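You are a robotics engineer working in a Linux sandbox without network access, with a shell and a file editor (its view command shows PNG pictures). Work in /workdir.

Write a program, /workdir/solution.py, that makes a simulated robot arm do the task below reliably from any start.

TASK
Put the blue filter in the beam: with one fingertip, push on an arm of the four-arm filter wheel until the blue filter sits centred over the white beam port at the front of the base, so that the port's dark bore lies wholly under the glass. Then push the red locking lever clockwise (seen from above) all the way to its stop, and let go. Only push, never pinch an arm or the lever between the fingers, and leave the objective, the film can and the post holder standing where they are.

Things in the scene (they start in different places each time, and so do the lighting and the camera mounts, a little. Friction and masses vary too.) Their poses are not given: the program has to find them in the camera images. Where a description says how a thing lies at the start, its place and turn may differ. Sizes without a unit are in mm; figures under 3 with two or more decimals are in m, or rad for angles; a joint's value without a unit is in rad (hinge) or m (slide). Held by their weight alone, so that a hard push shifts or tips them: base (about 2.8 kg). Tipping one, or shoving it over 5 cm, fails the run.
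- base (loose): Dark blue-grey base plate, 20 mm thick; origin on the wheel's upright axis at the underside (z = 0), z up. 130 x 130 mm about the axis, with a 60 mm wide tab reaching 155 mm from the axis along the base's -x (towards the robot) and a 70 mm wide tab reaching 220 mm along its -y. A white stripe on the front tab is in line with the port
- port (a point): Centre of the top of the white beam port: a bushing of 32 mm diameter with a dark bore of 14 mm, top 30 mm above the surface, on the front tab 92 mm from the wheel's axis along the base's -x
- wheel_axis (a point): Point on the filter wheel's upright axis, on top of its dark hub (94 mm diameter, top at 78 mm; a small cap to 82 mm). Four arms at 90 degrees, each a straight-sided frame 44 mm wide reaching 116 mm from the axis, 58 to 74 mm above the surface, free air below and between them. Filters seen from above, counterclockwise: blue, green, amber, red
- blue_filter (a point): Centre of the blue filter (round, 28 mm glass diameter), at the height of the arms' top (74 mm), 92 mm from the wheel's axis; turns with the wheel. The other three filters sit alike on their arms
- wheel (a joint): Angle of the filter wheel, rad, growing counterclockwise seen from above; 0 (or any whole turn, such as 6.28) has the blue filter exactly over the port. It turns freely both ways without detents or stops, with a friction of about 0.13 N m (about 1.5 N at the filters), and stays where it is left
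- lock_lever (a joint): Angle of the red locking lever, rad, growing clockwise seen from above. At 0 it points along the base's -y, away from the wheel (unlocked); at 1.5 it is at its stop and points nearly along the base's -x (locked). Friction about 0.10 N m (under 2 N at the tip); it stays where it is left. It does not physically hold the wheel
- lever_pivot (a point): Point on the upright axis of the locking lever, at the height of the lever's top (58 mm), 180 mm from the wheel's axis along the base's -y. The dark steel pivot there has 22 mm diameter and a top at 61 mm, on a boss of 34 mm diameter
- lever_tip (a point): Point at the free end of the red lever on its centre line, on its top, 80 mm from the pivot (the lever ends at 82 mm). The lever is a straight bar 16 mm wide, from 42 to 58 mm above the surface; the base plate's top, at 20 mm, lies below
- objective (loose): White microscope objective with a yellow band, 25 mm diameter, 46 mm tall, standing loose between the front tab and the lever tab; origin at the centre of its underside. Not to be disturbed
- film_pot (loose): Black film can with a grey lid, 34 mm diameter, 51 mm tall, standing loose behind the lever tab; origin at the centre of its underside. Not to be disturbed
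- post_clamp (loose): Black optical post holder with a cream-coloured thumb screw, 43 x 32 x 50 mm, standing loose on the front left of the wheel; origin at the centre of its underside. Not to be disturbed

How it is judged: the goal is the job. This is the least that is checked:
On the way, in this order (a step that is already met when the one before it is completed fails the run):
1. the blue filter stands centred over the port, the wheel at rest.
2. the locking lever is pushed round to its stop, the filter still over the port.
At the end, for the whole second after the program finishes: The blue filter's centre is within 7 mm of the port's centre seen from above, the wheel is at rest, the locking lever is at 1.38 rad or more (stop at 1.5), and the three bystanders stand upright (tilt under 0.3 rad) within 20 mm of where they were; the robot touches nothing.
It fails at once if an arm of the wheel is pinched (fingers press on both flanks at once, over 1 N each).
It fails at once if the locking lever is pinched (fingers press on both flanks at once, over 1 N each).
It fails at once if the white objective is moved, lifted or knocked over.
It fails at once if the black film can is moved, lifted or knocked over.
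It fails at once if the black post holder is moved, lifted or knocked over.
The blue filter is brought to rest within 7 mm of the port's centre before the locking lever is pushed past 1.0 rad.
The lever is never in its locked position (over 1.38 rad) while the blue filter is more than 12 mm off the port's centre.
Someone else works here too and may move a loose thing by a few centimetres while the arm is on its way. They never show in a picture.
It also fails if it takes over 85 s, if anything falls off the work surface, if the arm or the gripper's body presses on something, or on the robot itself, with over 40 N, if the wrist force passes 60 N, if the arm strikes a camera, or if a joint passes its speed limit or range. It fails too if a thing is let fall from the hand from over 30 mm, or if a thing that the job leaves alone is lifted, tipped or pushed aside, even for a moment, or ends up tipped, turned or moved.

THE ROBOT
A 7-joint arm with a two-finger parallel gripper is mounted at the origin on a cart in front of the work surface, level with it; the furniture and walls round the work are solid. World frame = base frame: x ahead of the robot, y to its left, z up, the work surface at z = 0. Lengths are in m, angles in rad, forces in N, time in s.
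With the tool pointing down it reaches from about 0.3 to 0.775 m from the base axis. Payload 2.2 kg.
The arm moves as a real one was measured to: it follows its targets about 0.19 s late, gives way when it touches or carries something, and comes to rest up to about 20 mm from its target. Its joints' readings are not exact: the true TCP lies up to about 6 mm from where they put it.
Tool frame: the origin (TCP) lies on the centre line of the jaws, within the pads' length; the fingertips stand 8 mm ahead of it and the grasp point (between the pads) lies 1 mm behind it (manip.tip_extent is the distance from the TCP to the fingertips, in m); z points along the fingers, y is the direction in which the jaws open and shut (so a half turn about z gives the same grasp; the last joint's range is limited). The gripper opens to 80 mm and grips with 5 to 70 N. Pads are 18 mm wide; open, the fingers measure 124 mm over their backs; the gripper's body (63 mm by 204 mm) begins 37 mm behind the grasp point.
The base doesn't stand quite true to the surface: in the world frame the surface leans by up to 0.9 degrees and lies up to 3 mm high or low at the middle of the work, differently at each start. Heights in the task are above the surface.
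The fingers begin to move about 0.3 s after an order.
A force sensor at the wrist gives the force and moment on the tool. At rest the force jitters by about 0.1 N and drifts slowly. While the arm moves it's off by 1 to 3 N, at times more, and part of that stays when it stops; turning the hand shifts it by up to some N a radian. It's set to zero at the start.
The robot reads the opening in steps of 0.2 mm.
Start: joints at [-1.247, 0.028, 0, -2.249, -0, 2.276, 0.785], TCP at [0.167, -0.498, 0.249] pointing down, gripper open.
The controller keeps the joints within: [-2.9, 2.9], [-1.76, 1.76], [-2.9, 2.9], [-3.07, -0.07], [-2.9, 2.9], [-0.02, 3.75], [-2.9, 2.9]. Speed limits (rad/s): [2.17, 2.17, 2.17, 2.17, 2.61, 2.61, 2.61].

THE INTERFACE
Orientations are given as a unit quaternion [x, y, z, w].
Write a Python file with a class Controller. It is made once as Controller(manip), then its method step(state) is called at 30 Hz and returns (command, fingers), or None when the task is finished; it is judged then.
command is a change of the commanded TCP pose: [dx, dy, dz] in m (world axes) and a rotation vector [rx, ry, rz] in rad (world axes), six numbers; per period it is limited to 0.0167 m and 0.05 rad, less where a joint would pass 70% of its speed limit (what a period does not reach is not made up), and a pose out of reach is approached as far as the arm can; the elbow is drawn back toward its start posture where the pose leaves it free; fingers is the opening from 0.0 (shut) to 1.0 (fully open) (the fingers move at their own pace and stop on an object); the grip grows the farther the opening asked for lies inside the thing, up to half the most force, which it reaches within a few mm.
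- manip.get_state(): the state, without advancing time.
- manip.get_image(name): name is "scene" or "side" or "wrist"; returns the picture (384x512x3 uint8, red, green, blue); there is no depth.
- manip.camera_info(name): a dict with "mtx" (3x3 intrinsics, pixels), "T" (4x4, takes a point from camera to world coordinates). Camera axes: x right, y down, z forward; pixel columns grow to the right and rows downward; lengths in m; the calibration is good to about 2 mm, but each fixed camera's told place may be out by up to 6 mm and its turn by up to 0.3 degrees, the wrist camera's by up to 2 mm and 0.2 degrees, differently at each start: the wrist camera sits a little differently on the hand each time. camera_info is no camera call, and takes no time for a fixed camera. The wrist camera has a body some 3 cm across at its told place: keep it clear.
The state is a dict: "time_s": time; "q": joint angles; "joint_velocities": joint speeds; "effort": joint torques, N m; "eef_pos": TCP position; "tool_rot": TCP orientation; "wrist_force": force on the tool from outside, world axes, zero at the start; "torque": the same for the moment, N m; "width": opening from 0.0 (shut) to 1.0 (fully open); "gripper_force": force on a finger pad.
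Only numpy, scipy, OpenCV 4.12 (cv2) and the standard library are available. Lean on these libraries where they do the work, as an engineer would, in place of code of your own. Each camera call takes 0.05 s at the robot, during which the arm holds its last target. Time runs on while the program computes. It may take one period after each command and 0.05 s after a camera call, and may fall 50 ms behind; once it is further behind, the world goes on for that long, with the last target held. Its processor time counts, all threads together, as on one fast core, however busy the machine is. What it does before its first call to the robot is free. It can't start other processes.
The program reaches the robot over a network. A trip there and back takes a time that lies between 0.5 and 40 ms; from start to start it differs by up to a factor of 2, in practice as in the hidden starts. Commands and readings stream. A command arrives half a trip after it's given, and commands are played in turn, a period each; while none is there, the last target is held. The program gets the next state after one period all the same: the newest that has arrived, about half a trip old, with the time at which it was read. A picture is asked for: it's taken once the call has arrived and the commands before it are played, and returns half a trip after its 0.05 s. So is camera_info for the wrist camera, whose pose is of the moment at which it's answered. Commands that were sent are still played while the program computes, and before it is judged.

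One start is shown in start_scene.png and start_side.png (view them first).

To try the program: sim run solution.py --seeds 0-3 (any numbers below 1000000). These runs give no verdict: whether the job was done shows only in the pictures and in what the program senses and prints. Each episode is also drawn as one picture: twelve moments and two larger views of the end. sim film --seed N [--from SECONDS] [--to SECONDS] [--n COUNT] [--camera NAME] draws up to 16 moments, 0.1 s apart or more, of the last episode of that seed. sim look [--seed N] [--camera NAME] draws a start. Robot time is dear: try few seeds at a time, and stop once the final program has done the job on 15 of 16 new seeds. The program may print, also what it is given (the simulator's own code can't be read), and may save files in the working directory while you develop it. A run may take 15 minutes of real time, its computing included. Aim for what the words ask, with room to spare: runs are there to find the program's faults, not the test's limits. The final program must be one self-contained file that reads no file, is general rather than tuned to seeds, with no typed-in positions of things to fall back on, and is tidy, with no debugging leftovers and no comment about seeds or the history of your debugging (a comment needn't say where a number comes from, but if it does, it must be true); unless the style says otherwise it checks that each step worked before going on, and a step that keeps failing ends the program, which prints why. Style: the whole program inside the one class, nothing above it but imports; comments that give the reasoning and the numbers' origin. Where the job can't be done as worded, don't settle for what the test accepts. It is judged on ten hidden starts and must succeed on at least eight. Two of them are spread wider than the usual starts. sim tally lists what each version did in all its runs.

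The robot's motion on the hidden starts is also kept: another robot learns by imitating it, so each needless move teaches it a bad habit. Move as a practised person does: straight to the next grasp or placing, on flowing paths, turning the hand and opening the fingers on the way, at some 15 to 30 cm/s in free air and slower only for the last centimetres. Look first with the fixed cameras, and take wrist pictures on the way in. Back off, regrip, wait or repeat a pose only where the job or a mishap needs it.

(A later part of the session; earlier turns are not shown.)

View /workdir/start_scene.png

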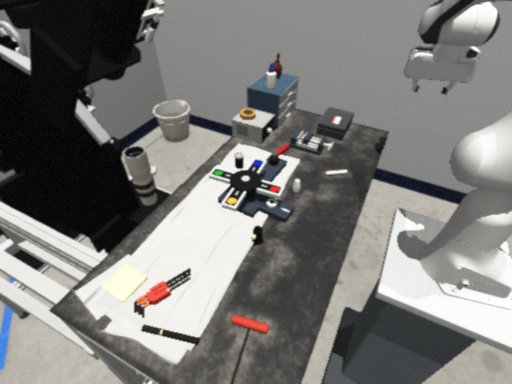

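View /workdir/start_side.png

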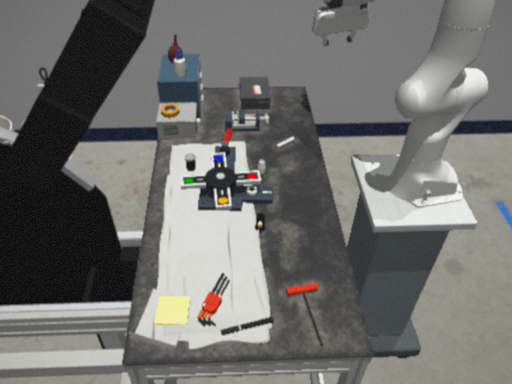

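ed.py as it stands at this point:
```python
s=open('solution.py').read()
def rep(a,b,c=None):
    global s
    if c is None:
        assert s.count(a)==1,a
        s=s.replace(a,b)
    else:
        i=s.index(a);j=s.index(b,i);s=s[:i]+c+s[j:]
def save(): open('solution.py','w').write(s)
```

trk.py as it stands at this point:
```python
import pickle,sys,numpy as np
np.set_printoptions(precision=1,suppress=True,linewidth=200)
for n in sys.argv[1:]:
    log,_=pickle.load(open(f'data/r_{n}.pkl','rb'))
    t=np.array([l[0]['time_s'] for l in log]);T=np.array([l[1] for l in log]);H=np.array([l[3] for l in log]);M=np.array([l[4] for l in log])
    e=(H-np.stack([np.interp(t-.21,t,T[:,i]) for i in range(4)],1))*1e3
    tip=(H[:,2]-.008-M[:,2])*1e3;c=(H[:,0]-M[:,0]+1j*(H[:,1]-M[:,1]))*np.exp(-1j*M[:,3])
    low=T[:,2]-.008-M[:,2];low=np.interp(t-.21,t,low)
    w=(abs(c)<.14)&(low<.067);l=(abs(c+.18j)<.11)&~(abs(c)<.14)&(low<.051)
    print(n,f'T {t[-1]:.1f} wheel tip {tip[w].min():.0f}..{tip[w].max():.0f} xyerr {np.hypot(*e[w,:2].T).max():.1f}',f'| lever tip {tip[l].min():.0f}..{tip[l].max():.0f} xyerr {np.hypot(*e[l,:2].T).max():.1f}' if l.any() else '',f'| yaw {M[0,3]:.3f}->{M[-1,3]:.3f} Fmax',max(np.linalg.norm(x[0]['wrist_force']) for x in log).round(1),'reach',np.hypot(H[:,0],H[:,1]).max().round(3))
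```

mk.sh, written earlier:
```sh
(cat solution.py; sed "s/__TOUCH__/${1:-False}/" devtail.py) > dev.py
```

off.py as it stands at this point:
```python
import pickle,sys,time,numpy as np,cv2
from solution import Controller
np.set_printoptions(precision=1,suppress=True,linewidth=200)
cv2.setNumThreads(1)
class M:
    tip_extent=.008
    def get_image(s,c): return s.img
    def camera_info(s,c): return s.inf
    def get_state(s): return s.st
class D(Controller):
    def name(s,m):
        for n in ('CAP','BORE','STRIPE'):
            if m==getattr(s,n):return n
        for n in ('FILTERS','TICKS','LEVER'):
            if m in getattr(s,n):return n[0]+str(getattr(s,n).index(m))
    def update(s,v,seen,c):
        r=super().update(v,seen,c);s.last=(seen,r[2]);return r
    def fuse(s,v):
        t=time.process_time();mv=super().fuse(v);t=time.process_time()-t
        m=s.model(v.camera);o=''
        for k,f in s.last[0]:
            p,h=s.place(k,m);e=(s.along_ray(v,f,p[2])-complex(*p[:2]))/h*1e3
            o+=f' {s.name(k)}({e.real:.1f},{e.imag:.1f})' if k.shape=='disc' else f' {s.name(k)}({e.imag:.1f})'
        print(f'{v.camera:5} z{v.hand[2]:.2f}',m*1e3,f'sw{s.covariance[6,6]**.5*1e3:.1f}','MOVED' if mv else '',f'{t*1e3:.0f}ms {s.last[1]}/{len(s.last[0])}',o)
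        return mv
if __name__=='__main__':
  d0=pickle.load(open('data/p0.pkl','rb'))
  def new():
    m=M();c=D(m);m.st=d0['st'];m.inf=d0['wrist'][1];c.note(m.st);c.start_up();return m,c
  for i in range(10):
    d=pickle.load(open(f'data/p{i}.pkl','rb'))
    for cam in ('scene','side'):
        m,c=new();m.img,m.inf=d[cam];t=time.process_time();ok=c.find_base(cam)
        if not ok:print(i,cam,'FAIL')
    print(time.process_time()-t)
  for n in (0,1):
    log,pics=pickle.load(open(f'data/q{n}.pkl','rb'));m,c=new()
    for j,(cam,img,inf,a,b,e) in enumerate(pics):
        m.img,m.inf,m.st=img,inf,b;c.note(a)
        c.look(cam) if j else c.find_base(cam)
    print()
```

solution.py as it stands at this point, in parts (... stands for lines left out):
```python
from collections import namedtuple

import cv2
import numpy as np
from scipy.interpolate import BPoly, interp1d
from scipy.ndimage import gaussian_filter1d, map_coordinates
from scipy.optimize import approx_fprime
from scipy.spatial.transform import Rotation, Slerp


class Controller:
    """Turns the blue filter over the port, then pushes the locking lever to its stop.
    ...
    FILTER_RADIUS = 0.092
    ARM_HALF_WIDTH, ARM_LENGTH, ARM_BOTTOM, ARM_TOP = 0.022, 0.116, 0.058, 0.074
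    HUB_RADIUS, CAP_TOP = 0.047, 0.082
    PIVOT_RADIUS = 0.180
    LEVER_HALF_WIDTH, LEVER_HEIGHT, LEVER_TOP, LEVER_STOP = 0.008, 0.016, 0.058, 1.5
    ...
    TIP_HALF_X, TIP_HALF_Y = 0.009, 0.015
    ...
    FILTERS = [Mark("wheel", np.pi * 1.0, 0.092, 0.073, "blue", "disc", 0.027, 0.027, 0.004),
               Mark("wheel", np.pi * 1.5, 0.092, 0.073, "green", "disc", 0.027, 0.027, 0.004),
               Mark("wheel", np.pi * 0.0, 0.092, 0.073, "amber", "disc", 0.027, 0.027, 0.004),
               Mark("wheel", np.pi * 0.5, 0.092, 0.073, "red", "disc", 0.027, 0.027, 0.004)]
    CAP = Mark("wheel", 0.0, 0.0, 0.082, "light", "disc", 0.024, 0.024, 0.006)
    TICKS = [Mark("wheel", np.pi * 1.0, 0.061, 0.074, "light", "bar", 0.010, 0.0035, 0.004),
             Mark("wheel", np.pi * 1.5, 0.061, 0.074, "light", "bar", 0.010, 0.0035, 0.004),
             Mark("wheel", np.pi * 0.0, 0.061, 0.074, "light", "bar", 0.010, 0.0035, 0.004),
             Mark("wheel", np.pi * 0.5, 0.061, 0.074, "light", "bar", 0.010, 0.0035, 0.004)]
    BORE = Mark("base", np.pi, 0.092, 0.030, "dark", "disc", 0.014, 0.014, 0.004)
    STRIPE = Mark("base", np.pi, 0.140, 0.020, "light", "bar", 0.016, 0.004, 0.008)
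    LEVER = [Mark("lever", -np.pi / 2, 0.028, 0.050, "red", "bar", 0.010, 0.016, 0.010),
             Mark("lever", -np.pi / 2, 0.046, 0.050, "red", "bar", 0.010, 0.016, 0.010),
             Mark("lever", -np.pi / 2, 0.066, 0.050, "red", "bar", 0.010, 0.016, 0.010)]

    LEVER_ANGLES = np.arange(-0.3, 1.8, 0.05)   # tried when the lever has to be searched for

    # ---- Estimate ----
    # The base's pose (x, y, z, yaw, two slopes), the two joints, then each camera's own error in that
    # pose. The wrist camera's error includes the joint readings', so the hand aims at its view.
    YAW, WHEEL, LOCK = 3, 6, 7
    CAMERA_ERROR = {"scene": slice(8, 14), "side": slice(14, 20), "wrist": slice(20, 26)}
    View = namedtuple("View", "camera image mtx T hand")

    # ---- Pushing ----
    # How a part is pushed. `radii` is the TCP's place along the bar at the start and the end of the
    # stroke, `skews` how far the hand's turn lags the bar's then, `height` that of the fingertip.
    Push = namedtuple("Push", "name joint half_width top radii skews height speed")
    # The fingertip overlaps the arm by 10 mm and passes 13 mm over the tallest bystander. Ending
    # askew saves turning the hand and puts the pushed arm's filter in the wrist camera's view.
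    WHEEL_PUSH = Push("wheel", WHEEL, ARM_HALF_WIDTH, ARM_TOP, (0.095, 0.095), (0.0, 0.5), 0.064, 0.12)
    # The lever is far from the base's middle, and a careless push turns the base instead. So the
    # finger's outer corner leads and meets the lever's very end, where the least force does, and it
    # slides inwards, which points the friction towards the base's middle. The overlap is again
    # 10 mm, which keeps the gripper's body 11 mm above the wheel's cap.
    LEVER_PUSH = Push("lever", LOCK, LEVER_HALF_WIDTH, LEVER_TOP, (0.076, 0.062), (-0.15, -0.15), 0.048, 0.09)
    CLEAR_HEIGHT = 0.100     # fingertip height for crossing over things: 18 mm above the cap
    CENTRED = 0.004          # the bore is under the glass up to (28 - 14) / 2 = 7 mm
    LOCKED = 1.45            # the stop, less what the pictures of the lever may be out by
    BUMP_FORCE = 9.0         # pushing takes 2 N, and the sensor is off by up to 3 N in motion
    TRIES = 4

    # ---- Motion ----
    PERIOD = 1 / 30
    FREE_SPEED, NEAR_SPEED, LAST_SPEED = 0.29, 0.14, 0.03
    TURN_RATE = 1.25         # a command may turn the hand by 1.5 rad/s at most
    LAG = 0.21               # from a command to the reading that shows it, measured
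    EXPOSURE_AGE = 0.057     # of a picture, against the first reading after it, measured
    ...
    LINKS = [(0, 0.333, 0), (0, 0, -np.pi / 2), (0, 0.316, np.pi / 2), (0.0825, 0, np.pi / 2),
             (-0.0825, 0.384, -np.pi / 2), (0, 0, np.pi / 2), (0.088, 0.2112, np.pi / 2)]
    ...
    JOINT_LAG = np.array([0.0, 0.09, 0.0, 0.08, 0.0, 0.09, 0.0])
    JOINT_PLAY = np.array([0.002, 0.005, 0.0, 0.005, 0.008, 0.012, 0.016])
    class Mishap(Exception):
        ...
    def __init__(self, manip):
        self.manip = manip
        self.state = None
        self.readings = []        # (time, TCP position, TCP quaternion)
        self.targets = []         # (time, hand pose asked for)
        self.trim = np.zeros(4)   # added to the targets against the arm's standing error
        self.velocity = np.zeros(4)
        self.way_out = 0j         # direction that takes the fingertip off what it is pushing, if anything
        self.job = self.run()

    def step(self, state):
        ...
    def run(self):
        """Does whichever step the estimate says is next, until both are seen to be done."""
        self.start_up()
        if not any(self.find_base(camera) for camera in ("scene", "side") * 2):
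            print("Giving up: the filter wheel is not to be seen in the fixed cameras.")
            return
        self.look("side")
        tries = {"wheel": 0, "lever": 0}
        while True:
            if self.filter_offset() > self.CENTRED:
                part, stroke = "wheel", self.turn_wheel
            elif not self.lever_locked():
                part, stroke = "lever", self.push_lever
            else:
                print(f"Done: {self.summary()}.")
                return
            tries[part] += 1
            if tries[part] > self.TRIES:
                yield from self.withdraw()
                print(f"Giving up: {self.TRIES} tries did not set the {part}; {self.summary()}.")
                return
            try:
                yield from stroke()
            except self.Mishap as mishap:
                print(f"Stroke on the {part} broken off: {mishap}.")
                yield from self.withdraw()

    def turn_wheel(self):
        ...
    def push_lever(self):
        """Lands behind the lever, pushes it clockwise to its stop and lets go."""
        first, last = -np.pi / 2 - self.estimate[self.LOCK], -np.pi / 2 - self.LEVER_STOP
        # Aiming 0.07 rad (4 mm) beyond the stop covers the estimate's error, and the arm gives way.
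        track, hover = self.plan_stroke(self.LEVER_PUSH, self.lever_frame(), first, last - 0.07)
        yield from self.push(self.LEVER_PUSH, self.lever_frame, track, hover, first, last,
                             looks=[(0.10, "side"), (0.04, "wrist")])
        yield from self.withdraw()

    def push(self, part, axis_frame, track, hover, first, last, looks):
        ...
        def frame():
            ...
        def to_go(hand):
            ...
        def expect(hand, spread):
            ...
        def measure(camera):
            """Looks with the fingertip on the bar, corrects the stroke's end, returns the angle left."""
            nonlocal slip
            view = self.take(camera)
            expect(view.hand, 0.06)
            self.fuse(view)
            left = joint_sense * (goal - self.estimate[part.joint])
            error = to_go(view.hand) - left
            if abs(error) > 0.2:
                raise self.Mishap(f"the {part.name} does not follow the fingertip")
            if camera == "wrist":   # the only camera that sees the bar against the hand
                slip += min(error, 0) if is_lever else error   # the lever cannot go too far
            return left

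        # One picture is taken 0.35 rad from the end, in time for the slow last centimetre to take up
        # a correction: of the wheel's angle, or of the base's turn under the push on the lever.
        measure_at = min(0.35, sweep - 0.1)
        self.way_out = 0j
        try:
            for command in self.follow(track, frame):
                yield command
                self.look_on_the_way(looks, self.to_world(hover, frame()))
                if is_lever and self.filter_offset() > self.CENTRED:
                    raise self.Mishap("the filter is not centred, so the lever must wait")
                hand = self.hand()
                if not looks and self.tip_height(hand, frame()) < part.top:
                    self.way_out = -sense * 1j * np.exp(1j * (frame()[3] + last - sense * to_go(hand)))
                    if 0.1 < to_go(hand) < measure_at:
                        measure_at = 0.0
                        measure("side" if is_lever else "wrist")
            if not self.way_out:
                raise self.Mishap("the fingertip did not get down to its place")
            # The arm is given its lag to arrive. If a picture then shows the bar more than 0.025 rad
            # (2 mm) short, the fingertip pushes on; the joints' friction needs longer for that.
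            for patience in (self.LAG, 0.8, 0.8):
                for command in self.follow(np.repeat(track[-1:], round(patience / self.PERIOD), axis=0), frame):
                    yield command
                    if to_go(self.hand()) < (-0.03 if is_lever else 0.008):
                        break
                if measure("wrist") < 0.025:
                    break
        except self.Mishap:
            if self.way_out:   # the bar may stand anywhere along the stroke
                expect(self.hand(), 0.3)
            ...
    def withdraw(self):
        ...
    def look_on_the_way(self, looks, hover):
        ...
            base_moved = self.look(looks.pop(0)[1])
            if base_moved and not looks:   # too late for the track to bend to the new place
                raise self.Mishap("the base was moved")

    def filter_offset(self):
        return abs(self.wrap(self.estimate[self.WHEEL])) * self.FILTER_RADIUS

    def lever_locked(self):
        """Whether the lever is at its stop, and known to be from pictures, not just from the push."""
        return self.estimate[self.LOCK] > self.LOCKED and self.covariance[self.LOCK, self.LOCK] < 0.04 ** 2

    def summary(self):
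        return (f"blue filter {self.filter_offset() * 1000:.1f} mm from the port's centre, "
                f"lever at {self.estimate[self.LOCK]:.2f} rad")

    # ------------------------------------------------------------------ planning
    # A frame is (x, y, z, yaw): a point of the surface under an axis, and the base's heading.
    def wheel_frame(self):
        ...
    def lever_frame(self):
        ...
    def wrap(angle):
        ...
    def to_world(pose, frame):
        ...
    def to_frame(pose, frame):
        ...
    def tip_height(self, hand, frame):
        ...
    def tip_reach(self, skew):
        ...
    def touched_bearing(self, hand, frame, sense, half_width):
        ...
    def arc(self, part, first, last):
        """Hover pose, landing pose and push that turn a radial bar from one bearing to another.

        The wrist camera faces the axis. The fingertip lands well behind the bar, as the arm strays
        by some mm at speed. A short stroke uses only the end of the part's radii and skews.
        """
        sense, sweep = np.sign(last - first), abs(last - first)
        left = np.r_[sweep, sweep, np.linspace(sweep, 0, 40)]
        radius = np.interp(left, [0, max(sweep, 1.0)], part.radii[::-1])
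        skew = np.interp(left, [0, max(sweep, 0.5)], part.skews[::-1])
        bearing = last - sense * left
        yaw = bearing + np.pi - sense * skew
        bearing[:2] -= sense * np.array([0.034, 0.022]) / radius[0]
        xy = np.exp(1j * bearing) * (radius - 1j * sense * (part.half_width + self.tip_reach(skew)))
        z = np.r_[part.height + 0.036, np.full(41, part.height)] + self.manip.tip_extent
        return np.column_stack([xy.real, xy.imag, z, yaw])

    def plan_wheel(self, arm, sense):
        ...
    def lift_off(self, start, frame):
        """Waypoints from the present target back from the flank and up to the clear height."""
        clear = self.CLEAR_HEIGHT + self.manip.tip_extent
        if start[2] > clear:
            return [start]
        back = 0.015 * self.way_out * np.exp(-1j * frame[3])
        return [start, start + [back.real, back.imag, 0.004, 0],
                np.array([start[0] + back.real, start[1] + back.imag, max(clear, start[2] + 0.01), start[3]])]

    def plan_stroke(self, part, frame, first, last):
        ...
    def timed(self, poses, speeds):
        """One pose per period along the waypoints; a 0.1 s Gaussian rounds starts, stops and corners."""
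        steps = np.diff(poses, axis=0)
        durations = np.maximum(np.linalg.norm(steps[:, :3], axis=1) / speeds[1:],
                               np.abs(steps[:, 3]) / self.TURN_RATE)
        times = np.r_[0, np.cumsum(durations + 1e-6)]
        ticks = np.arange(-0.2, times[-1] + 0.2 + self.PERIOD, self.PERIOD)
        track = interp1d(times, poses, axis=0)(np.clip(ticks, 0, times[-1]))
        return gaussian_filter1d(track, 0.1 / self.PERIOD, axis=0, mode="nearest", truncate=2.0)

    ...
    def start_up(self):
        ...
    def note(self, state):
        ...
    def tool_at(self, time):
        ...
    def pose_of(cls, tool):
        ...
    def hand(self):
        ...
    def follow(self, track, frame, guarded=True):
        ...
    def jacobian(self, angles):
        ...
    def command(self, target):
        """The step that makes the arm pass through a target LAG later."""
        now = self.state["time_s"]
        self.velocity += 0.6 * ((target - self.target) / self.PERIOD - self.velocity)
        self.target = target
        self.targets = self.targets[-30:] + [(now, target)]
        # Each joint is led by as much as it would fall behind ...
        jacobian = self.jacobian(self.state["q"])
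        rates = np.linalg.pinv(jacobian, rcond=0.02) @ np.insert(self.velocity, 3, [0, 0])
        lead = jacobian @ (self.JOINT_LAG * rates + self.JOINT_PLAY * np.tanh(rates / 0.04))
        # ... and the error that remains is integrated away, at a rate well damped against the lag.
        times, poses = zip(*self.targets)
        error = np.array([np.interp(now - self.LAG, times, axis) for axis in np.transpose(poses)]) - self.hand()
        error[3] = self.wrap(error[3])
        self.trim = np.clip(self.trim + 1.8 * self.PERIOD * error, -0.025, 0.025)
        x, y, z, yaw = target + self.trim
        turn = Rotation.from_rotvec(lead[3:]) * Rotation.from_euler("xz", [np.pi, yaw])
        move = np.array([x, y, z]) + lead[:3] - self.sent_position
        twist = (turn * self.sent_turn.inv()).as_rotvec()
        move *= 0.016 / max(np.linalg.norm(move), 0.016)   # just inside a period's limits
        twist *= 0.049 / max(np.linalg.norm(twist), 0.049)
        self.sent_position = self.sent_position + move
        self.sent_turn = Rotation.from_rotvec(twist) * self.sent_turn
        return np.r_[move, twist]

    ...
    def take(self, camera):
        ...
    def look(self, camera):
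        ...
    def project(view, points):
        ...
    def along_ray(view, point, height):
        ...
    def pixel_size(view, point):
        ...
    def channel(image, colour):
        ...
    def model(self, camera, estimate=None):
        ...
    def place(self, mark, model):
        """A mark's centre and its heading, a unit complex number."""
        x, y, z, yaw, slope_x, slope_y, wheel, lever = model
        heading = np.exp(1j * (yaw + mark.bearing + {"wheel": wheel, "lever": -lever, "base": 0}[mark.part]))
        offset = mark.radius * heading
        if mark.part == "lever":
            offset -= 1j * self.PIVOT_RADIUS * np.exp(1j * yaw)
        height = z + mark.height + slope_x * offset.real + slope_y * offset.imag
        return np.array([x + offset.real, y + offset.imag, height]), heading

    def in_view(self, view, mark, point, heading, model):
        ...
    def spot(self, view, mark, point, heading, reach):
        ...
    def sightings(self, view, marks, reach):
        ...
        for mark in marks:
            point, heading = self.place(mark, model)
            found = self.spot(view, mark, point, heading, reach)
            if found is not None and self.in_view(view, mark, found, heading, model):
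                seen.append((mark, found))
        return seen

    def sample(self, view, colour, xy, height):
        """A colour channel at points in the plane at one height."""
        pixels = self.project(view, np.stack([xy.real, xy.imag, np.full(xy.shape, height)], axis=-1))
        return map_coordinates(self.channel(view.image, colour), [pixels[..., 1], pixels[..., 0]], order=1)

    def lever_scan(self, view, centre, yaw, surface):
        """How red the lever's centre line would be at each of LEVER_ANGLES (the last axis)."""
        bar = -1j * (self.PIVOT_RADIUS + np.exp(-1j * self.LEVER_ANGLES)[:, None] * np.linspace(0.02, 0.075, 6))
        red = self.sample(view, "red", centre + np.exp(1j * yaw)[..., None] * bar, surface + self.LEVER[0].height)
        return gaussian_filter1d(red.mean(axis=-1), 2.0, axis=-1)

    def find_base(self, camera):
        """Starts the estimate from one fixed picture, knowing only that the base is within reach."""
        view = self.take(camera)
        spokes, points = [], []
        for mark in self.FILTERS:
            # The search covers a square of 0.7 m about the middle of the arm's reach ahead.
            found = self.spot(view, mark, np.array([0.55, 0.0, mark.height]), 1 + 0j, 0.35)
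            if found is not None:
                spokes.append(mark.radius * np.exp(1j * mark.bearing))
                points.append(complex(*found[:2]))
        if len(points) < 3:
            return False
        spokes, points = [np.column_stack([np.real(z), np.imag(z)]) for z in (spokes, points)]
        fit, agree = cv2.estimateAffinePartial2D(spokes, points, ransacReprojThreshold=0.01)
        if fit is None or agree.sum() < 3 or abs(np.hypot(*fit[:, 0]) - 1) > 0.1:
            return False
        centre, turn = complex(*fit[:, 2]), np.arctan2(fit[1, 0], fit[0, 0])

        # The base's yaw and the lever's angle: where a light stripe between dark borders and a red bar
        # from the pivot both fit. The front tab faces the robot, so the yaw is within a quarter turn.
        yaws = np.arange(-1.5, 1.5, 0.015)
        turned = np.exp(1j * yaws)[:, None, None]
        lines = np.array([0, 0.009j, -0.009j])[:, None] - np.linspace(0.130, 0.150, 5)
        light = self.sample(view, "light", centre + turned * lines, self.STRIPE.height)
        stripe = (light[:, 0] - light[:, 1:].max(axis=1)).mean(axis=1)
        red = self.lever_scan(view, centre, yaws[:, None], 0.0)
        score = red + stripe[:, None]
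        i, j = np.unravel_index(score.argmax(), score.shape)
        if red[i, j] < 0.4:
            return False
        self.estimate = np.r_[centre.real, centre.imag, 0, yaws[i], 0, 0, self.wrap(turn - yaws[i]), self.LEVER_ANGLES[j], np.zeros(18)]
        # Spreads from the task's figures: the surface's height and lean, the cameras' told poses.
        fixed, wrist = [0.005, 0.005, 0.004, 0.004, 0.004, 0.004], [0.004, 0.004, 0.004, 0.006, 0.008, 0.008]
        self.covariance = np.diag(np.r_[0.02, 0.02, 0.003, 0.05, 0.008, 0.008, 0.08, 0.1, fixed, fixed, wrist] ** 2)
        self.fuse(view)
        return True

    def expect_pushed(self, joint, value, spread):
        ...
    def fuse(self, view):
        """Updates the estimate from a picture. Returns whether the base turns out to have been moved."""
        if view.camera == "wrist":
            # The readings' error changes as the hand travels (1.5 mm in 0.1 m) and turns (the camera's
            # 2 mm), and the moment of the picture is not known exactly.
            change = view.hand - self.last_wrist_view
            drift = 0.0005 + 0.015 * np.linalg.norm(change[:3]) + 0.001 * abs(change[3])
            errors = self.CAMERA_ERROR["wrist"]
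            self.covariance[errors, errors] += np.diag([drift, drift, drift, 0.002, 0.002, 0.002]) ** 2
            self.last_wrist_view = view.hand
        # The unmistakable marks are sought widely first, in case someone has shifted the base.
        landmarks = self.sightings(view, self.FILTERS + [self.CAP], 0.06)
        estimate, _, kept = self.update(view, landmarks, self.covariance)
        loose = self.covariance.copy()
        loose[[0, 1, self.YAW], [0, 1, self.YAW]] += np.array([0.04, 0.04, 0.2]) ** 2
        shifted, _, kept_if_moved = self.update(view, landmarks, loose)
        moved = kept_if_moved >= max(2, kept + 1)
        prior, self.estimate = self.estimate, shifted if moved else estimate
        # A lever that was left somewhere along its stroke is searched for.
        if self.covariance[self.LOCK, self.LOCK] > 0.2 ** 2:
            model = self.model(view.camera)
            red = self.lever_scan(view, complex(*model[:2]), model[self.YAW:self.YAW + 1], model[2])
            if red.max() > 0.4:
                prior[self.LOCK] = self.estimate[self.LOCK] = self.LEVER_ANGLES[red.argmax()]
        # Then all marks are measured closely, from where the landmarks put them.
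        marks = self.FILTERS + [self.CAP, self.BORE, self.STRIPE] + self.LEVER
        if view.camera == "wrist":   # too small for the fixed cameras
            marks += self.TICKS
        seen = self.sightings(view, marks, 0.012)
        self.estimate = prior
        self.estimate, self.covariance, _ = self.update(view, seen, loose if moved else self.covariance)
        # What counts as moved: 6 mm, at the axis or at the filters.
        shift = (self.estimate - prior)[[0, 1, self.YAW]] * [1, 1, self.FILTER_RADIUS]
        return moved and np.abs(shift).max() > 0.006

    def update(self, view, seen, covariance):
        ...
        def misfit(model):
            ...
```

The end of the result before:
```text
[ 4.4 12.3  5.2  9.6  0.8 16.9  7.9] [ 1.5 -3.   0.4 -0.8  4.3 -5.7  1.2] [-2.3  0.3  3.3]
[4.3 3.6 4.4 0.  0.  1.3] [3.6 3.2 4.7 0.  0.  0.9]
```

```bash
cd /workdir; python3 - <<'E'
from ed import *
rep("        self.velocity = np.zeros(4)\n","        self.velocity = np.zeros(4)\n        self.play = np.zeros(7)   # which way each joint last went, -1 to 1\n")
rep('''        lead = jacobian @ (self.JOINT_LAG * rates + self.JOINT_PLAY * np.tanh(rates / 0.04))
''','''        self.play = np.clip(self.play + rates * self.PERIOD / 0.004, -1, 1)   # turns over within 8 mrad
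        lead = jacobian @ (self.JOINT_LAG * rates + self.JOINT_PLAY * self.play)
''')
rep("ticks = np.arange(-0.2, times","ticks = np.arange(-0.1, times")
rep('''The arm is given its lag to arrive.''','''The arm is given a moment to arrive.''')
rep("for patience in (self.LAG, 0.8, 0.8):","for patience in (0.13, 0.8, 0.8):")
rep('    # How a part is pushed.','    CLEAR_HEIGHT','''    # How a part is pushed. The TCP ends `radius` along the bar, having come inwards by `spiral` per
    # radian. `skews` is how far the hand's turn lags the bar's at the start and at the end, and
    # `height` is the fingertip's.
    Push = namedtuple("Push", "name joint half_width top radius spiral skews height speed")
    # The fingertip overlaps the arm by 10 mm and passes 13 mm over the tallest bystander. Ending
    # askew saves turning the hand and puts the pushed arm's filter in the wrist camera's view.
    WHEEL_PUSH = Push("wheel", WHEEL, ARM_HALF_WIDTH, ARM_TOP, 0.095, 0.0, (0.0, 0.5), 0.064, 0.12)
    # The lever is far from the base's middle, and a careless push turns the base instead. So the
    # finger's outer corner leads and meets the lever near its end, where the least force will do, and
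    # it slides inwards, which points the friction towards the base's middle. The overlap is again
    # 10 mm, which keeps the gripper's body 11 mm above the wheel's cap.
    LEVER_PUSH = Push("lever", LOCK, LEVER_HALF_WIDTH, LEVER_TOP, 0.057, 0.015, (-0.15, -0.15), 0.048, 0.09)
''')
rep('''        by some mm at speed. A short stroke''','''        xy = np.exp(1j * bearing) * (radius''','''        by some mm at speed. A short stroke keeps close to its final skew.
        """
        sense, sweep = np.sign(last - first), abs(last - first)
        behind = np.array([0.034, 0.022]) / (part.radius + part.spiral * sweep)
        left = np.r_[sweep + behind, np.linspace(sweep, 0, 40)]
        bearing, radius = last - sense * left, part.radius + part.spiral * left
        skew = np.interp(np.minimum(left, sweep), [0, max(sweep, 0.5)], part.skews[::-1])
        yaw = last - sense * np.minimum(left, sweep) + np.pi - sense * skew
''')
rep('''looks=[(0.10, "side"), (0.04, "wrist")])''','''looks=[(0.09, "wrist"), (0.04, "side")])''')
rep('''            if self.filter_offset() > self.CENTRED:
                part''','''            if not self.filter_centred():
                part''')
rep('''if is_lever and self.filter_offset() > self.CENTRED:''','''if is_lever and not self.filter_centred():''')
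rep('    def lever_locked(self):','    def summary','''    def is_seen(self, joint):
        """Whether a joint's value rests on pictures, not just on where it should have been pushed."""
        return self.covariance[joint, joint] < 0.05 ** 2

    def filter_centred(self):
        return self.is_seen(self.WHEEL) and self.filter_offset() < self.CENTRED

    def lever_locked(self):
        return self.is_seen(self.LOCK) and self.estimate[self.LOCK] > self.LOCKED

''')
rep("expect(view.hand, 0.06)","expect(view.hand, 0.08)")
rep('''                if measure("wrist") < 0.025:
                    break
''','''                if measure("wrist") < 0.025:
                    break
            if not is_lever and not self.is_seen(part.joint):
                raise self.Mishap("the wheel's arm is not seen at the fingertip")
''')
rep('''    LEVER_ANGLES = np.arange(-0.3, 1.8, 0.05)   # tried when the lever has to be searched for
''','''    # The angles that are tried when a joint has to be searched for.
    WHEEL_ANGLES, LEVER_ANGLES = np.arange(-np.pi, np.pi, 0.05), np.arange(-0.3, 1.8, 0.05)
''')
rep('''        """A mark's centre and its heading, a unit complex number."""''','''        """A mark's centre and its heading, a unit complex number; the model's entries may be arrays."""''')
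rep('''            offset -= 1j * self.PIVOT''','''            offset = offset - 1j * self.PIVOT''')
rep('''np.array([x + offset.real, y + offset.imag, height]), heading''','''np.array([x + offset.real, y + offset.imag, height]).T, heading''')
rep('    def sample(self, view','    def find_base','''    def sample(self, view, mark, model, aside=0.0):
        """A mark's colour where it would be for each of a row of models, or `aside` of there."""
        points, heading = self.place(mark, model)
        points[:, :2] += aside * np.column_stack([-heading.imag, heading.real])
        pixels = self.project(view, points).astype(np.float32)
        return self.channel(cv2.remap(view.image, pixels[None], None, cv2.INTER_LINEAR), mark.colour)[0]

    def scan(self, view, joint, model):
        """(angle, how many of the joint's marks show their colour there) for the best angle."""
        marks, angles = (self.FILTERS, self.WHEEL_ANGLES) if joint == self.WHEEL else (self.LEVER, self.LEVER_ANGLES)
        model = [angles if i == joint else value for i, value in enumerate(model)]
        score = gaussian_filter1d(sum(self.sample(view, mark, model) for mark in marks), 2.0, mode="nearest")
        return angles[score.argmax()], score.max()

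''')
rep('''        centre, turn = complex(*fit''','''        # Spreads from the task''','''        (x, y), turn = fit[:, 2], np.arctan2(fit[1, 0], fit[0, 0])

        # The base's yaw is where there is a light stripe between dark borders and the lever is red as
        # well. The front tab faces the robot, so the yaw is within a quarter turn.
        yaws = np.arange(-1.5, 1.5, 0.015)
        stripe = np.zeros(len(yaws))
        for along in (-0.008, 0.0, 0.008):
            piece = self.STRIPE._replace(radius=self.STRIPE.radius + along)
            middle, *borders = [self.sample(view, piece, [x, y, 0, yaws, 0, 0, 0, 0], aside)
                                for aside in (0.0, 0.009, -0.009)]
            stripe += middle - np.maximum(*borders)
        yaw_grid, lever_grid = np.meshgrid(yaws, self.LEVER_ANGLES, indexing="ij")
        model = [x, y, 0, yaw_grid.ravel(), 0, 0, 0, lever_grid.ravel()]
        red = sum(self.sample(view, mark, model) for mark in self.LEVER).reshape(yaw_grid.shape)
        red = gaussian_filter1d(red, 2.0, axis=1, mode="nearest")
        i, j = np.unravel_index((red + stripe[:, None]).argmax(), red.shape)
        if red[i, j] < 1.2:
            return False
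        self.estimate = np.r_[x, y, 0, yaws[i], 0, 0, self.wrap(turn - yaws[i]), self.LEVER_ANGLES[j], np.zeros(18)]
''')
rep("from scipy.ndimage import gaussian_filter1d, map_coordinates","from scipy.ndimage import gaussian_filter1d")
rep('''        # The unmistakable marks are sought''','''        # A part that has been pushed but not seen since may have been left anywhere.
        for joint, enough in ((self.WHEEL, 0.7), (self.LOCK, 1.2)):
            if not self.is_seen(joint):
                angle, score = self.scan(view, joint, self.model(view.camera))
                correction = self.wrap(angle - self.estimate[joint])
                if score > enough and abs(correction) > 0.2:
                    self.expect_pushed(joint, self.estimate[joint] + correction, 0.1)
        # The unmistakable marks are sought''')
rep('''        # A lever that was left somewhere''','''        # Then all marks are measured''','')
save()
E
python3 off.py | cut -c1-130 | grep -v '^0\.' | head -26
python3 - <<'E'
s=open('/workdir/devtail.py').read()
s=s.replace('''    def fuse(s,v):
''','''    def fuse(s,v):
        s.nf=getattr(s,'nf',0)+1
''')
open('/workdir/devtail.py','w').write(s)
E
sh mk.sh; sim run dev.py --seeds 5-9 | tee out.txt | cut -c1-150; python3 trk.py $(grep saved out.txt | awk '{print $2}')
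```

```text
scene z0.25 [  488.2   138.9     0.    -66.5    -1.2     6.  -1620.6   321.4] sw8.7  31ms 9/9  F0(0.1,-0.4) F1(0.5,0.4) F2(-0.7,-0
side  z0.25 [  489.7   144.6    -5.2   -60.9    -1.7    11.4 -1621.    340.4] sw9.3  28ms 9/9  F0(-0.1,-0.2) F1(-0.2,0.5) F2(-1.3,
scene z0.25 [ 507.1  184.6   -5.2  682.    -4.3    4.9 2211.1  203.2] sw9.2  31ms 8/8  F0(-1.0,-0.2) F1(0.2,-0.2) F2(-0.1,0.2) F3(
side  z0.25 [ 502.8  182.7   -0.7  673.9   -7.8    0.5 2216.5  203.8] sw8.9  28ms 10/10  F0(-0.3,0.2) F1(0.3,-0.3) F2(-0.3,0.1) F3
scene z0.25 [  623.6    -3.6    -8.4  -732.      0.1    13.3 -2655.7   239.5] sw9.7  21ms 9/9  F0(-0.5,-0.4) F1(-0.5,-0.2) F2(-0.2
side  z0.25 [  633.6    -0.7    -7.1  -724.1     4.7    15.2 -2659.8   253.6] sw9.6  20ms 9/9  F0(-0.3,-0.6) F1(-0.8,0.3) F2(-0.6,
scene z0.25 [ 680.8   43.2    0.6 -187.6    4.8    1.8 1156.5   74.2] sw9.6  19ms 9/9  F0(-0.3,0.2) F1(-0.1,0.3) F2(-0.3,-0.5) F3(
side  z0.25 [ 679.5   37.4    0.9 -190.     4.8   -1.5 1155.6  102.8] sw9.4  21ms 9/9  F0(-0.3,0.2) F1(0.3,-0.0) F2(-0.1,-0.0) F3(
scene z0.25 [  611.9   128.7     0.4  -240.2    -5.3    -0.9 -2626.    117.2] sw9.1  20ms 9/9  F0(-0.2,0.0) F1(0.7,-0.3) F2(-0.1,0
side  z0.25 [  612.6   130.1    -2.7  -233.2    -5.      2.3 -2634.5   193.3] sw8.7  21ms 10/10  F0(-0.5,0.1) F1(0.1,-0.4) F2(-0.1
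scene z0.25 [ 667.2  108.6   -0.  -374.2   -5.2    2.1 -773.1  198.4] sw9.4  32ms 9/9  F0(0.6,-0.3) F1(0.4,0.7) F2(-1.0,-0.1) F3(-
side  z0.25 [ 661.9  111.1   -1.1 -375.7   -4.1    3.8 -775.1  241.2] sw8.7  29ms 10/10  F0(0.2,-0.1) F1(0.0,0.4) F2(-1.0,-0.2) F3
scene z0.25 [ 602.9   94.    -1.2 -380.3   -3.3    8.   958.6  118.9] sw9.2  30ms 9/9  F0(0.7,0.1) F1(-1.2,0.5) F2(-0.1,-0.5) F3(-
side  z0.25 [ 598.1   93.7   -2.6 -379.7   -3.7    9.7  957.3  162.1] sw9.2  29ms 9/9  F0(0.4,-0.1) F1(-1.3,0.5) F2(-0.2,-0.3) F3(
scene z0.25 [ 553.1   67.5   -3.3 -104.3    1.     7.6 2162.   278. ] sw9.2  29ms 9/9  F0(-1.0,0.3) F1(-0.1,-0.4) F2(0.1,0.2) F3(-
side  z0.25 [ 557.9   66.8   -1.3  -98.     2.6    6.8 2159.5  309.5] sw9.4  30ms 9/9  F0(-0.3,0.3) F1(0.0,-0.4) F2(0.1,0.4) F3(-0
scene z0.25 [  504.3   164.4    -0.7    -5.3    -1.2    -1.3 -1352.2   181. ] sw8.3  29ms 10/10  F0(0.6,0.0) F1(0.1,-0.0) F2(-0.2,
side  z0.25 [  497.    156.6     1.3    -5.6    -2.8    -1.1 -1352.7   206. ] sw9.4  24ms 8/8  F0(0.3,-0.2) F1(0.1,0.5) F2(-0.4,-0
scene z0.25 [  571.4   128.1    -4.3   210.9    -5.1     1.6 -2100.5   337.6] sw9.2  30ms 9/9  F0(0.2,-0.1) F1(-0.0,-0.0) F2(-0.4,
side  z0.25 [  576.9   137.     -5.5   222.9    -4.4     6.2 -2106.5   411.1] sw9.6  27ms 8/8  F0(0.1,-0.3) F1(-0.7,0.3) F2(-0.6,0
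scene z0.25 [  488.2   138.9     0.    -66.5    -1.2     6.  -1620.6   321.4] sw8.7  32ms 9/9  F0(0.1,-0.4) F1(0.5,0.4) F2(-0.7,-0
side  z0.25 [  489.7   143.8    -6.    -63.9    -2.7    11.8 -1619.8   319.6] sw6.5  30ms 9/9  F0(0.0,-0.1) F1(-0.2,0.5) F2(-1.2,0
wrist z0.25 [  493.7   139.5    -1.    -63.7    -1.8     9.6 -1619.8   317.2] sw6.5  24ms 2/2  L1(0.1) L2(-0.0)
wrist z0.25 [  494.4   136.4     5.8   -71.5    -6.4     8.7 -1612.3   300.1] sw4.5  28ms 4/4  F1(0.2,0.3) STRIPE(-0.4) T1(0.0) T2
wrist z0.25 [  495.9   140.3     6.    -65.5    -6.2     7.1 -1612.1   295.1] sw4.1  28ms 6/6  F1(0.0,0.0) L0(0.5) L1(0.1) T0(0.1)
wrist z0.25 [  496.9   140.4     6.    -66.2    -4.5     4.4 -1612.1   295.8] sw4.0  31ms 6/6  F1(-0.2,-0.1) F2(0.2,0.0) CAP(-0.1,
seed 5: ran (11.71 s)
  peaks (forces smoothed over 0.04 s; joint_speed as a share of its limit): {'wrist_N': 7.35, 'joint_speed': 0.59}
  printed:
    Done: blue filter 0.8 mm from the port's centre, lever at 1.49 rad.
     0.06 scene z0.246   602.9    93.9    -1.3  -380.2   958.6   119.5 sw9 sl53  27ms 9/9 F0 F1 F2 F3 CAP STR L0 L1 L2
     0.12 side  z0.246   598.0    94.4    -2.0  -382.8   959.8   122.8 sw7 sl40  24ms 9/9 F0 F1 F2 F3 CAP STR L0 L1 L2
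     1.98 side  z0.230   598.0    94.2    -2.1  -384.0   960.4   126.5 sw6 sl34  18ms 9/9 F0 F1 F2 F3 CAP STR L0 L1 L2
     2.58 wrist z0.185   600.6    90.5    -4.7  -382.6   960.4   132.1 sw5 sl26  28ms 5/5 F0 L0 L1 L2 T0
     2.87 wrist z0.141   602.8    91.2    -0.4  -383.9   962.1   143.3 sw5 sl24  28ms 3/3 F0 T0 T1
     4.27 wrist z0.076   603.0    93.7    -0.8  -382.1   376.6   145.0 sw16 sl24  28ms 3/3 F0 T0 T1
     5.06 wrist z0.075   602.9    94.2    -0.8  -381.8    11.8   145.2 sw18 sl24  21ms 2/2 F0 T0
     6.38 wrist z0.126   602.2    94.7    -0.7  -383.4    13.4   144.3 sw17 sl23  18ms 2/2 L0 L1
     6.58 side  z0.112   598.1    93.0    -3.3  -383.1     8.5   145.2 sw7 sl22  18ms 9/9 F0 F1 F2 F3 CAP STR L0 L1 L2
     8.47 side  z0.055   598.2    92.6    -3.7  -382.5     8.3  1166.5 sw6 sl68  17ms 7/7 F0 F1 F2 F3 CAP STR L0
     9.27 wrist z0.055   601.8    94.8    -0.3  -381.7     8.3  1497.2 sw6 sl41  27ms 2/2 L0 L1
    10.30 wrist z0.133   601.3    92.4     1.4  -381.5     8.2  1495.1 sw6 sl27  24ms 3/3 L0 L1 L2
    10.35 side  z0.133   598.3    92.5    -3.9  -382.4     8.4  1491.6 sw5 sl22  19ms 9/9 F0 F1 F2 F3 CAP STR L0 L1 L2
    10.41 scene z0.132   603.1    94.2    -1.3  -381.3     9.0  1493.1 sw4 sl20  23ms 9/9 F0 F1 F2 F3 CAP STR L0 L1 L2
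    end 10.41
    saved 600_95
seed 6: ran (11.71 s, 0.05 s of it while the program computed)
  peaks (forces smoothed over 0.04 s; joint_speed as a share of its limit): {'wrist_N': 6.45, 'joint_speed': 0.5}
  printed:
    Done: blue filter 1.2 mm from the port's centre, lever at 1.49 rad.
     0.07 scene z0.246   667.1   108.6    -0.0  -374.2  -772.9   198.0 sw9 sl53  29ms 9/9 F0 F1 F2 F3 CAP STR L0 L1 L2
     0.17 side  z0.246   662.0   110.9    -1.3  -375.1  -775.1   269.6 sw6 sl46  27ms 10/10 F0 F1 F2 F3 CAP BOR STR L0 L1 L2
     2.41 side  z0.227   661.9   111.1    -1.2  -376.6  -774.7   252.0 sw5 sl36  31ms 10/10 F0 F1 F2 F3 CAP BOR STR L0 L1 L2
     3.04 wrist z0.178   666.3   107.1     6.6  -376.1  -774.2   250.5 sw5 sl36  19ms 4/4 F1 BOR STR T1
     3.27 wrist z0.146   665.7   106.6     5.7  -377.4  -770.6   240.7 sw3 sl34  23ms 5/5 F1 BOR STR T0 T1
     4.56 wrist z0.079   664.5   108.3     4.4  -373.7  -312.4   238.5 sw14 sl34  20ms 3/3 F1 BOR T1
     5.35 wrist z0.079   664.5   107.6     5.0  -373.7   -11.0   238.4 sw17 sl34  18ms 2/2 F1 T1
     6.47 wrist z0.130   663.8   108.0     5.0  -376.9    -6.3   238.3 sw14 sl30  28ms 2/2 L0 L1
     6.67 side  z0.117   661.9   110.8    -1.3  -379.6   -12.4   237.4 sw7 sl27  26ms 9/9 F0 F1 F2 F3 CAP STR L0 L1 L2
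     8.49 side  z0.062   661.9   110.7    -1.5  -380.2   -12.8  1181.0 sw6 sl80  32ms 6/6 F0 F1 F2 F3 CAP STR
     9.26 wrist z0.061   664.0   108.6     5.5  -377.2   -12.9  1502.2 sw6 sl40  16ms 2/2 L0 L1
    10.29 wrist z0.138   663.5   106.7     6.4  -376.7   -13.0  1495.9 sw6 sl26  16ms 3/3 L0 L1 L2
    10.35 side  z0.138   661.9   110.6    -1.6  -381.0   -12.9  1490.2 sw5 sl22  18ms 9/9 F0 F1 F2 F3 CAP STR L0 L1 L2
    10.41 scene z0.137   666.3   109.8     1.4  -377.5   -12.9  1489.2 sw4 sl20  26ms 9/9 F0 F1 F2 F3 CAP STR L0 L1 L2
    end 10.41
    saved 664_110
seed 7: ran (13.19 s, 0.05 s of it while the program computed)
  peaks (forces smoothed over 0.04 s; joint_speed as a share of its limit): {'wrist_N': 5.02, 'joint_speed': 0.49}
  printed:
    Done: blue filter 1.7 mm from the port's centre, lever at 1.50 rad.
     0.07 scene z0.246   553.0    67.5    -3.2  -104.3  2162.1   276.9 sw9 sl52  24ms 9/9 F0 F1 F2 F3 CAP STR L0 L1 L2
     0.17 side  z0.246   557.9    66.6    -1.5  -100.5  2161.0   288.6 sw7 sl40  19ms 9/9 F0 F1 F2 F3 CAP STR L0 L1 L2
     2.44 side  z0.225   557.9    66.9    -1.3   -99.0  2160.1   294.4 sw6 sl34  28ms 7/7 F0 F1 F2 F3 CAP STR L2
     3.11 wrist z0.178   560.3    61.6     2.9   -93.2  2160.7   302.8 sw5 sl25  32ms 8/8 F0 CAP L0 L1 L2 T0 T1 T3
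     3.38 wrist z0.143   560.7    61.8     2.6   -93.3  2160.6   303.5 sw5 sl25  30ms 5/5 F0 F1 CAP T0 T1
     5.81 wrist z0.076   559.8    66.9     3.2   -92.4   391.0   304.4 sw19 sl25  22ms 2/2 F0 T0
     6.67 wrist z0.075   560.4    67.5     3.6   -92.3    17.1   304.5 sw19 sl25  27ms 2/2 F0 T0
     7.97 wrist z0.132   559.0    67.9     3.2   -94.6    19.2   306.8 sw18 sl21  17ms 3/3 L0 L1 L2
     8.18 side  z0.115   557.8    66.5    -1.7   -96.7    13.6   307.5 sw8 sl20  16ms 6/6 F0 F1 F2 F3 CAP STR
    10.01 side  z0.059   557.7    66.4    -1.7   -96.2    13.5  1201.6 sw6 sl68  27ms 7/7 F0 F1 F2 F3 CAP STR L0
    10.74 wrist z0.059   558.6    68.4     3.4   -92.3    13.5  1495.6 sw6 sl41  16ms 2/2 L0 L1
    11.78 wrist z0.136   558.6    66.8     4.6   -92.3    13.6  1493.9 sw6 sl27  26ms 3/3 L0 L1 L2
    11.83 side  z0.137   557.9    67.0    -1.5   -99.7    17.4  1494.2 sw5 sl22  24ms 10/10 F0 F1 F2 F3 CAP BOR STR L0 L1 L2
    11.89 scene z0.136   553.7    67.9    -3.8  -100.8    18.4  1499.9 sw5 sl20  20ms 9/9 F0 F1 F2 F3 CAP STR L0 L1 L2
    end 11.89
    saved 555_67
seed 8: ran (12.16 s)
  peaks (forces smoothed over 0.04 s; joint_speed as a share of its limit): {'wrist_N': 7.26, 'joint_speed': 0.5}
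  printed:
    Done: blue filter 2.3 mm from the port's centre, lever at 1.49 rad.
     0.07 scene z0.246   504.3   164.3    -0.8    -5.5 -1352.1   181.0 sw8 sl48  24ms 10/10 F0 F1 F2 F3 CAP BOR STR L0 L1 L2
     0.12 side  z0.246   497.1   157.9     2.6    -8.0 -1351.1   185.2 sw6 sl38  22ms 9/9 F0 F1 F2 F3 CAP STR L0 L1 L2
     2.38 side  z0.230   497.1   157.8     2.5    -9.2 -1350.5   184.3 sw5 sl33  30ms 9/9 F0 F1 F2 F3 CAP STR L0 L1 L2
     2.98 wrist z0.182   502.5   165.0     0.3    -6.4 -1350.3   185.4 sw5 sl33  26ms 2/2 F1 T1
     3.23 wrist z0.142   503.2   166.3     1.5   -13.3 -1346.3   170.1 sw4 sl30  20ms 4/4 F1 STR T0 T1
     4.96 wrist z0.077   501.4   166.3     1.3   -11.8  -355.6   169.8 sw16 sl30  30ms 3/3 F1 BOR T1
     5.78 wrist z0.073   501.4   165.7     1.9   -11.5   -19.2   170.2 sw19 sl30  30ms 2/2 F1 T1
     6.91 wrist z0.133   501.4   165.7     1.9   -11.3   -19.3   166.5 sw14 sl27  16ms 2/2 L0 L1
     7.13 side  z0.114   497.1   157.9     2.7   -11.3   -24.5   169.5 sw7 sl25  26ms 8/8 F0 F1 F2 F3 CAP STR L1 L2
     8.99 side  z0.060   497.2   158.1     2.9    -9.8   -25.9  1146.6 sw6 sl51  25ms 8/8 F0 F1 F2 F3 CAP STR L0 L1
     9.75 wrist z0.059   501.3   166.8     2.7    -8.7   -26.0  1501.3 sw6 sl41  24ms 2/2 L0 L1
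    10.74 wrist z0.135   501.5   164.8     3.6    -8.4   -26.0  1500.2 sw6 sl26  24ms 3/3 L0 L1 L2
    10.80 side  z0.137   497.2   158.1     2.8    -8.9   -26.0  1490.3 sw5 sl22  25ms 9/9 F0 F1 F2 F3 CAP STR L0 L1 L2
    10.86 scene z0.137   504.1   165.0    -0.1    -9.1   -24.7  1486.4 sw4 sl20  18ms 9/9 F0 F1 F2 F3 CAP STR L0 L1 L2
    end 10.86
    saved 501_161
seed 9: ran (12.93 s)
  peaks (forces smoothed over 0.04 s; joint_speed as a share of its limit): {'wrist_N': 4.84, 'joint_speed': 0.45}
  printed:
    Done: blue filter 1.3 mm from the port's centre, lever at 1.50 rad.
     0.07 scene z0.246   571.3   128.2    -4.3   211.2 -2100.5   338.3 sw9 sl51  24ms 9/9 F0 F1 F2 F3 CAP STR L0 L1 L2
     0.12 side  z0.246   576.9   134.4    -8.1   214.8 -2101.0   355.2 sw7 sl39  25ms 8/8 F0 F1 F2 F3 CAP STR L1 L2
     2.52 side  z0.226   576.9   133.3    -9.3   214.8 -2101.0   359.0 sw6 sl33  17ms 8/8 F0 F1 F2 F3 CAP STR L1 L2
     3.12 wrist z0.179   580.5   126.2     0.4   208.9 -2094.3   339.7 sw4 sl30  24ms 6/6 F1 BOR STR T0 T1 T2
     3.42 wrist z0.138   580.4   125.7    -0.3   209.4 -2094.4   340.5 sw3 sl29  22ms 4/4 F1 STR T0 T1
     5.86 wrist z0.075   578.0   124.1     0.5   210.3  -307.9   340.5 sw15 sl29  33ms 3/3 F1 BOR T1
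     6.66 wrist z0.072   578.1   123.9     0.8   210.4   -22.1   340.6 sw18 sl29  22ms 2/2 F1 T1
     7.79 wrist z0.130   577.7   123.9     0.7   209.1   -20.1   342.0 sw14 sl26  28ms 2/2 L0 L1
     7.99 side  z0.110   577.0   132.3   -10.2   211.6   -14.3   341.6 sw8 sl25  16ms 6/6 F0 F1 F2 F3 CAP STR
     9.76 side  z0.058   577.0   132.3   -10.2   213.5   -14.7  1132.1 sw6 sl51  26ms 8/8 F0 F1 F2 F3 CAP STR L0 L1
    10.49 wrist z0.057   577.1   125.5     1.6   212.1   -15.0  1525.2 sw6 sl41  24ms 2/2 L0 L1
    11.53 wrist z0.132   577.8   123.2     2.6   212.6   -15.1  1516.2 sw6 sl26  17ms 3/3 L0 L1 L2
    11.57 side  z0.132   577.0   132.2   -10.5   213.3   -14.3  1511.0 sw5 sl25  27ms 7/7 F0 F1 F2 F3 CAP STR L0
    11.63 scene z0.131   571.6   127.9    -4.6   209.1   -13.9  1500.4 sw5 sl22  30ms 9/9 F0 F1 F2 F3 CAP STR L0 L1 L2
    end 11.63
    saved 574_131
seed 5 drawn, picture: /workdir/pics/film_23_5.png
seed 6 drawn, picture: /workdir/pics/film_23_6.png
seed 7 drawn, picture: /workdir/pics/film_23_7.png
seed 8 drawn, picture: /workdir/pics/film_23_8.png
seed 9 drawn, picture: /workdir/pics/film_23_9.png
5 run
600_95 T 10.2 wheel tip 64..69 xyerr 7.7 | lever tip 44..49 xyerr 7.8 | yaw -0.382->-0.382 Fmax 7.8 reach 0.571
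664_110 T 10.2 wheel tip 64..69 xyerr 4.1 | lever tip 45..50 xyerr 8.3 | yaw -0.375->-0.377 Fmax 6.9 reach 0.618
555_67 T 11.7 wheel tip 63..68 xyerr 9.7 | lever tip 46..49 xyerr 7.0 | yaw -0.101->-0.092 Fmax 5.6 reach 0.653
501_161 T 10.7 wheel tip 63..68 xyerr 5.4 | lever tip 46..50 xyerr 8.1 | yaw -0.008->-0.009 Fmax 6.9 reach 0.547
574_131 T 11.4 wheel tip 62..67 xyerr 7.4 | lever tip 47..51 xyerr 8.9 | yaw 0.214->0.212 Fmax 5.9 reach 0.668
```

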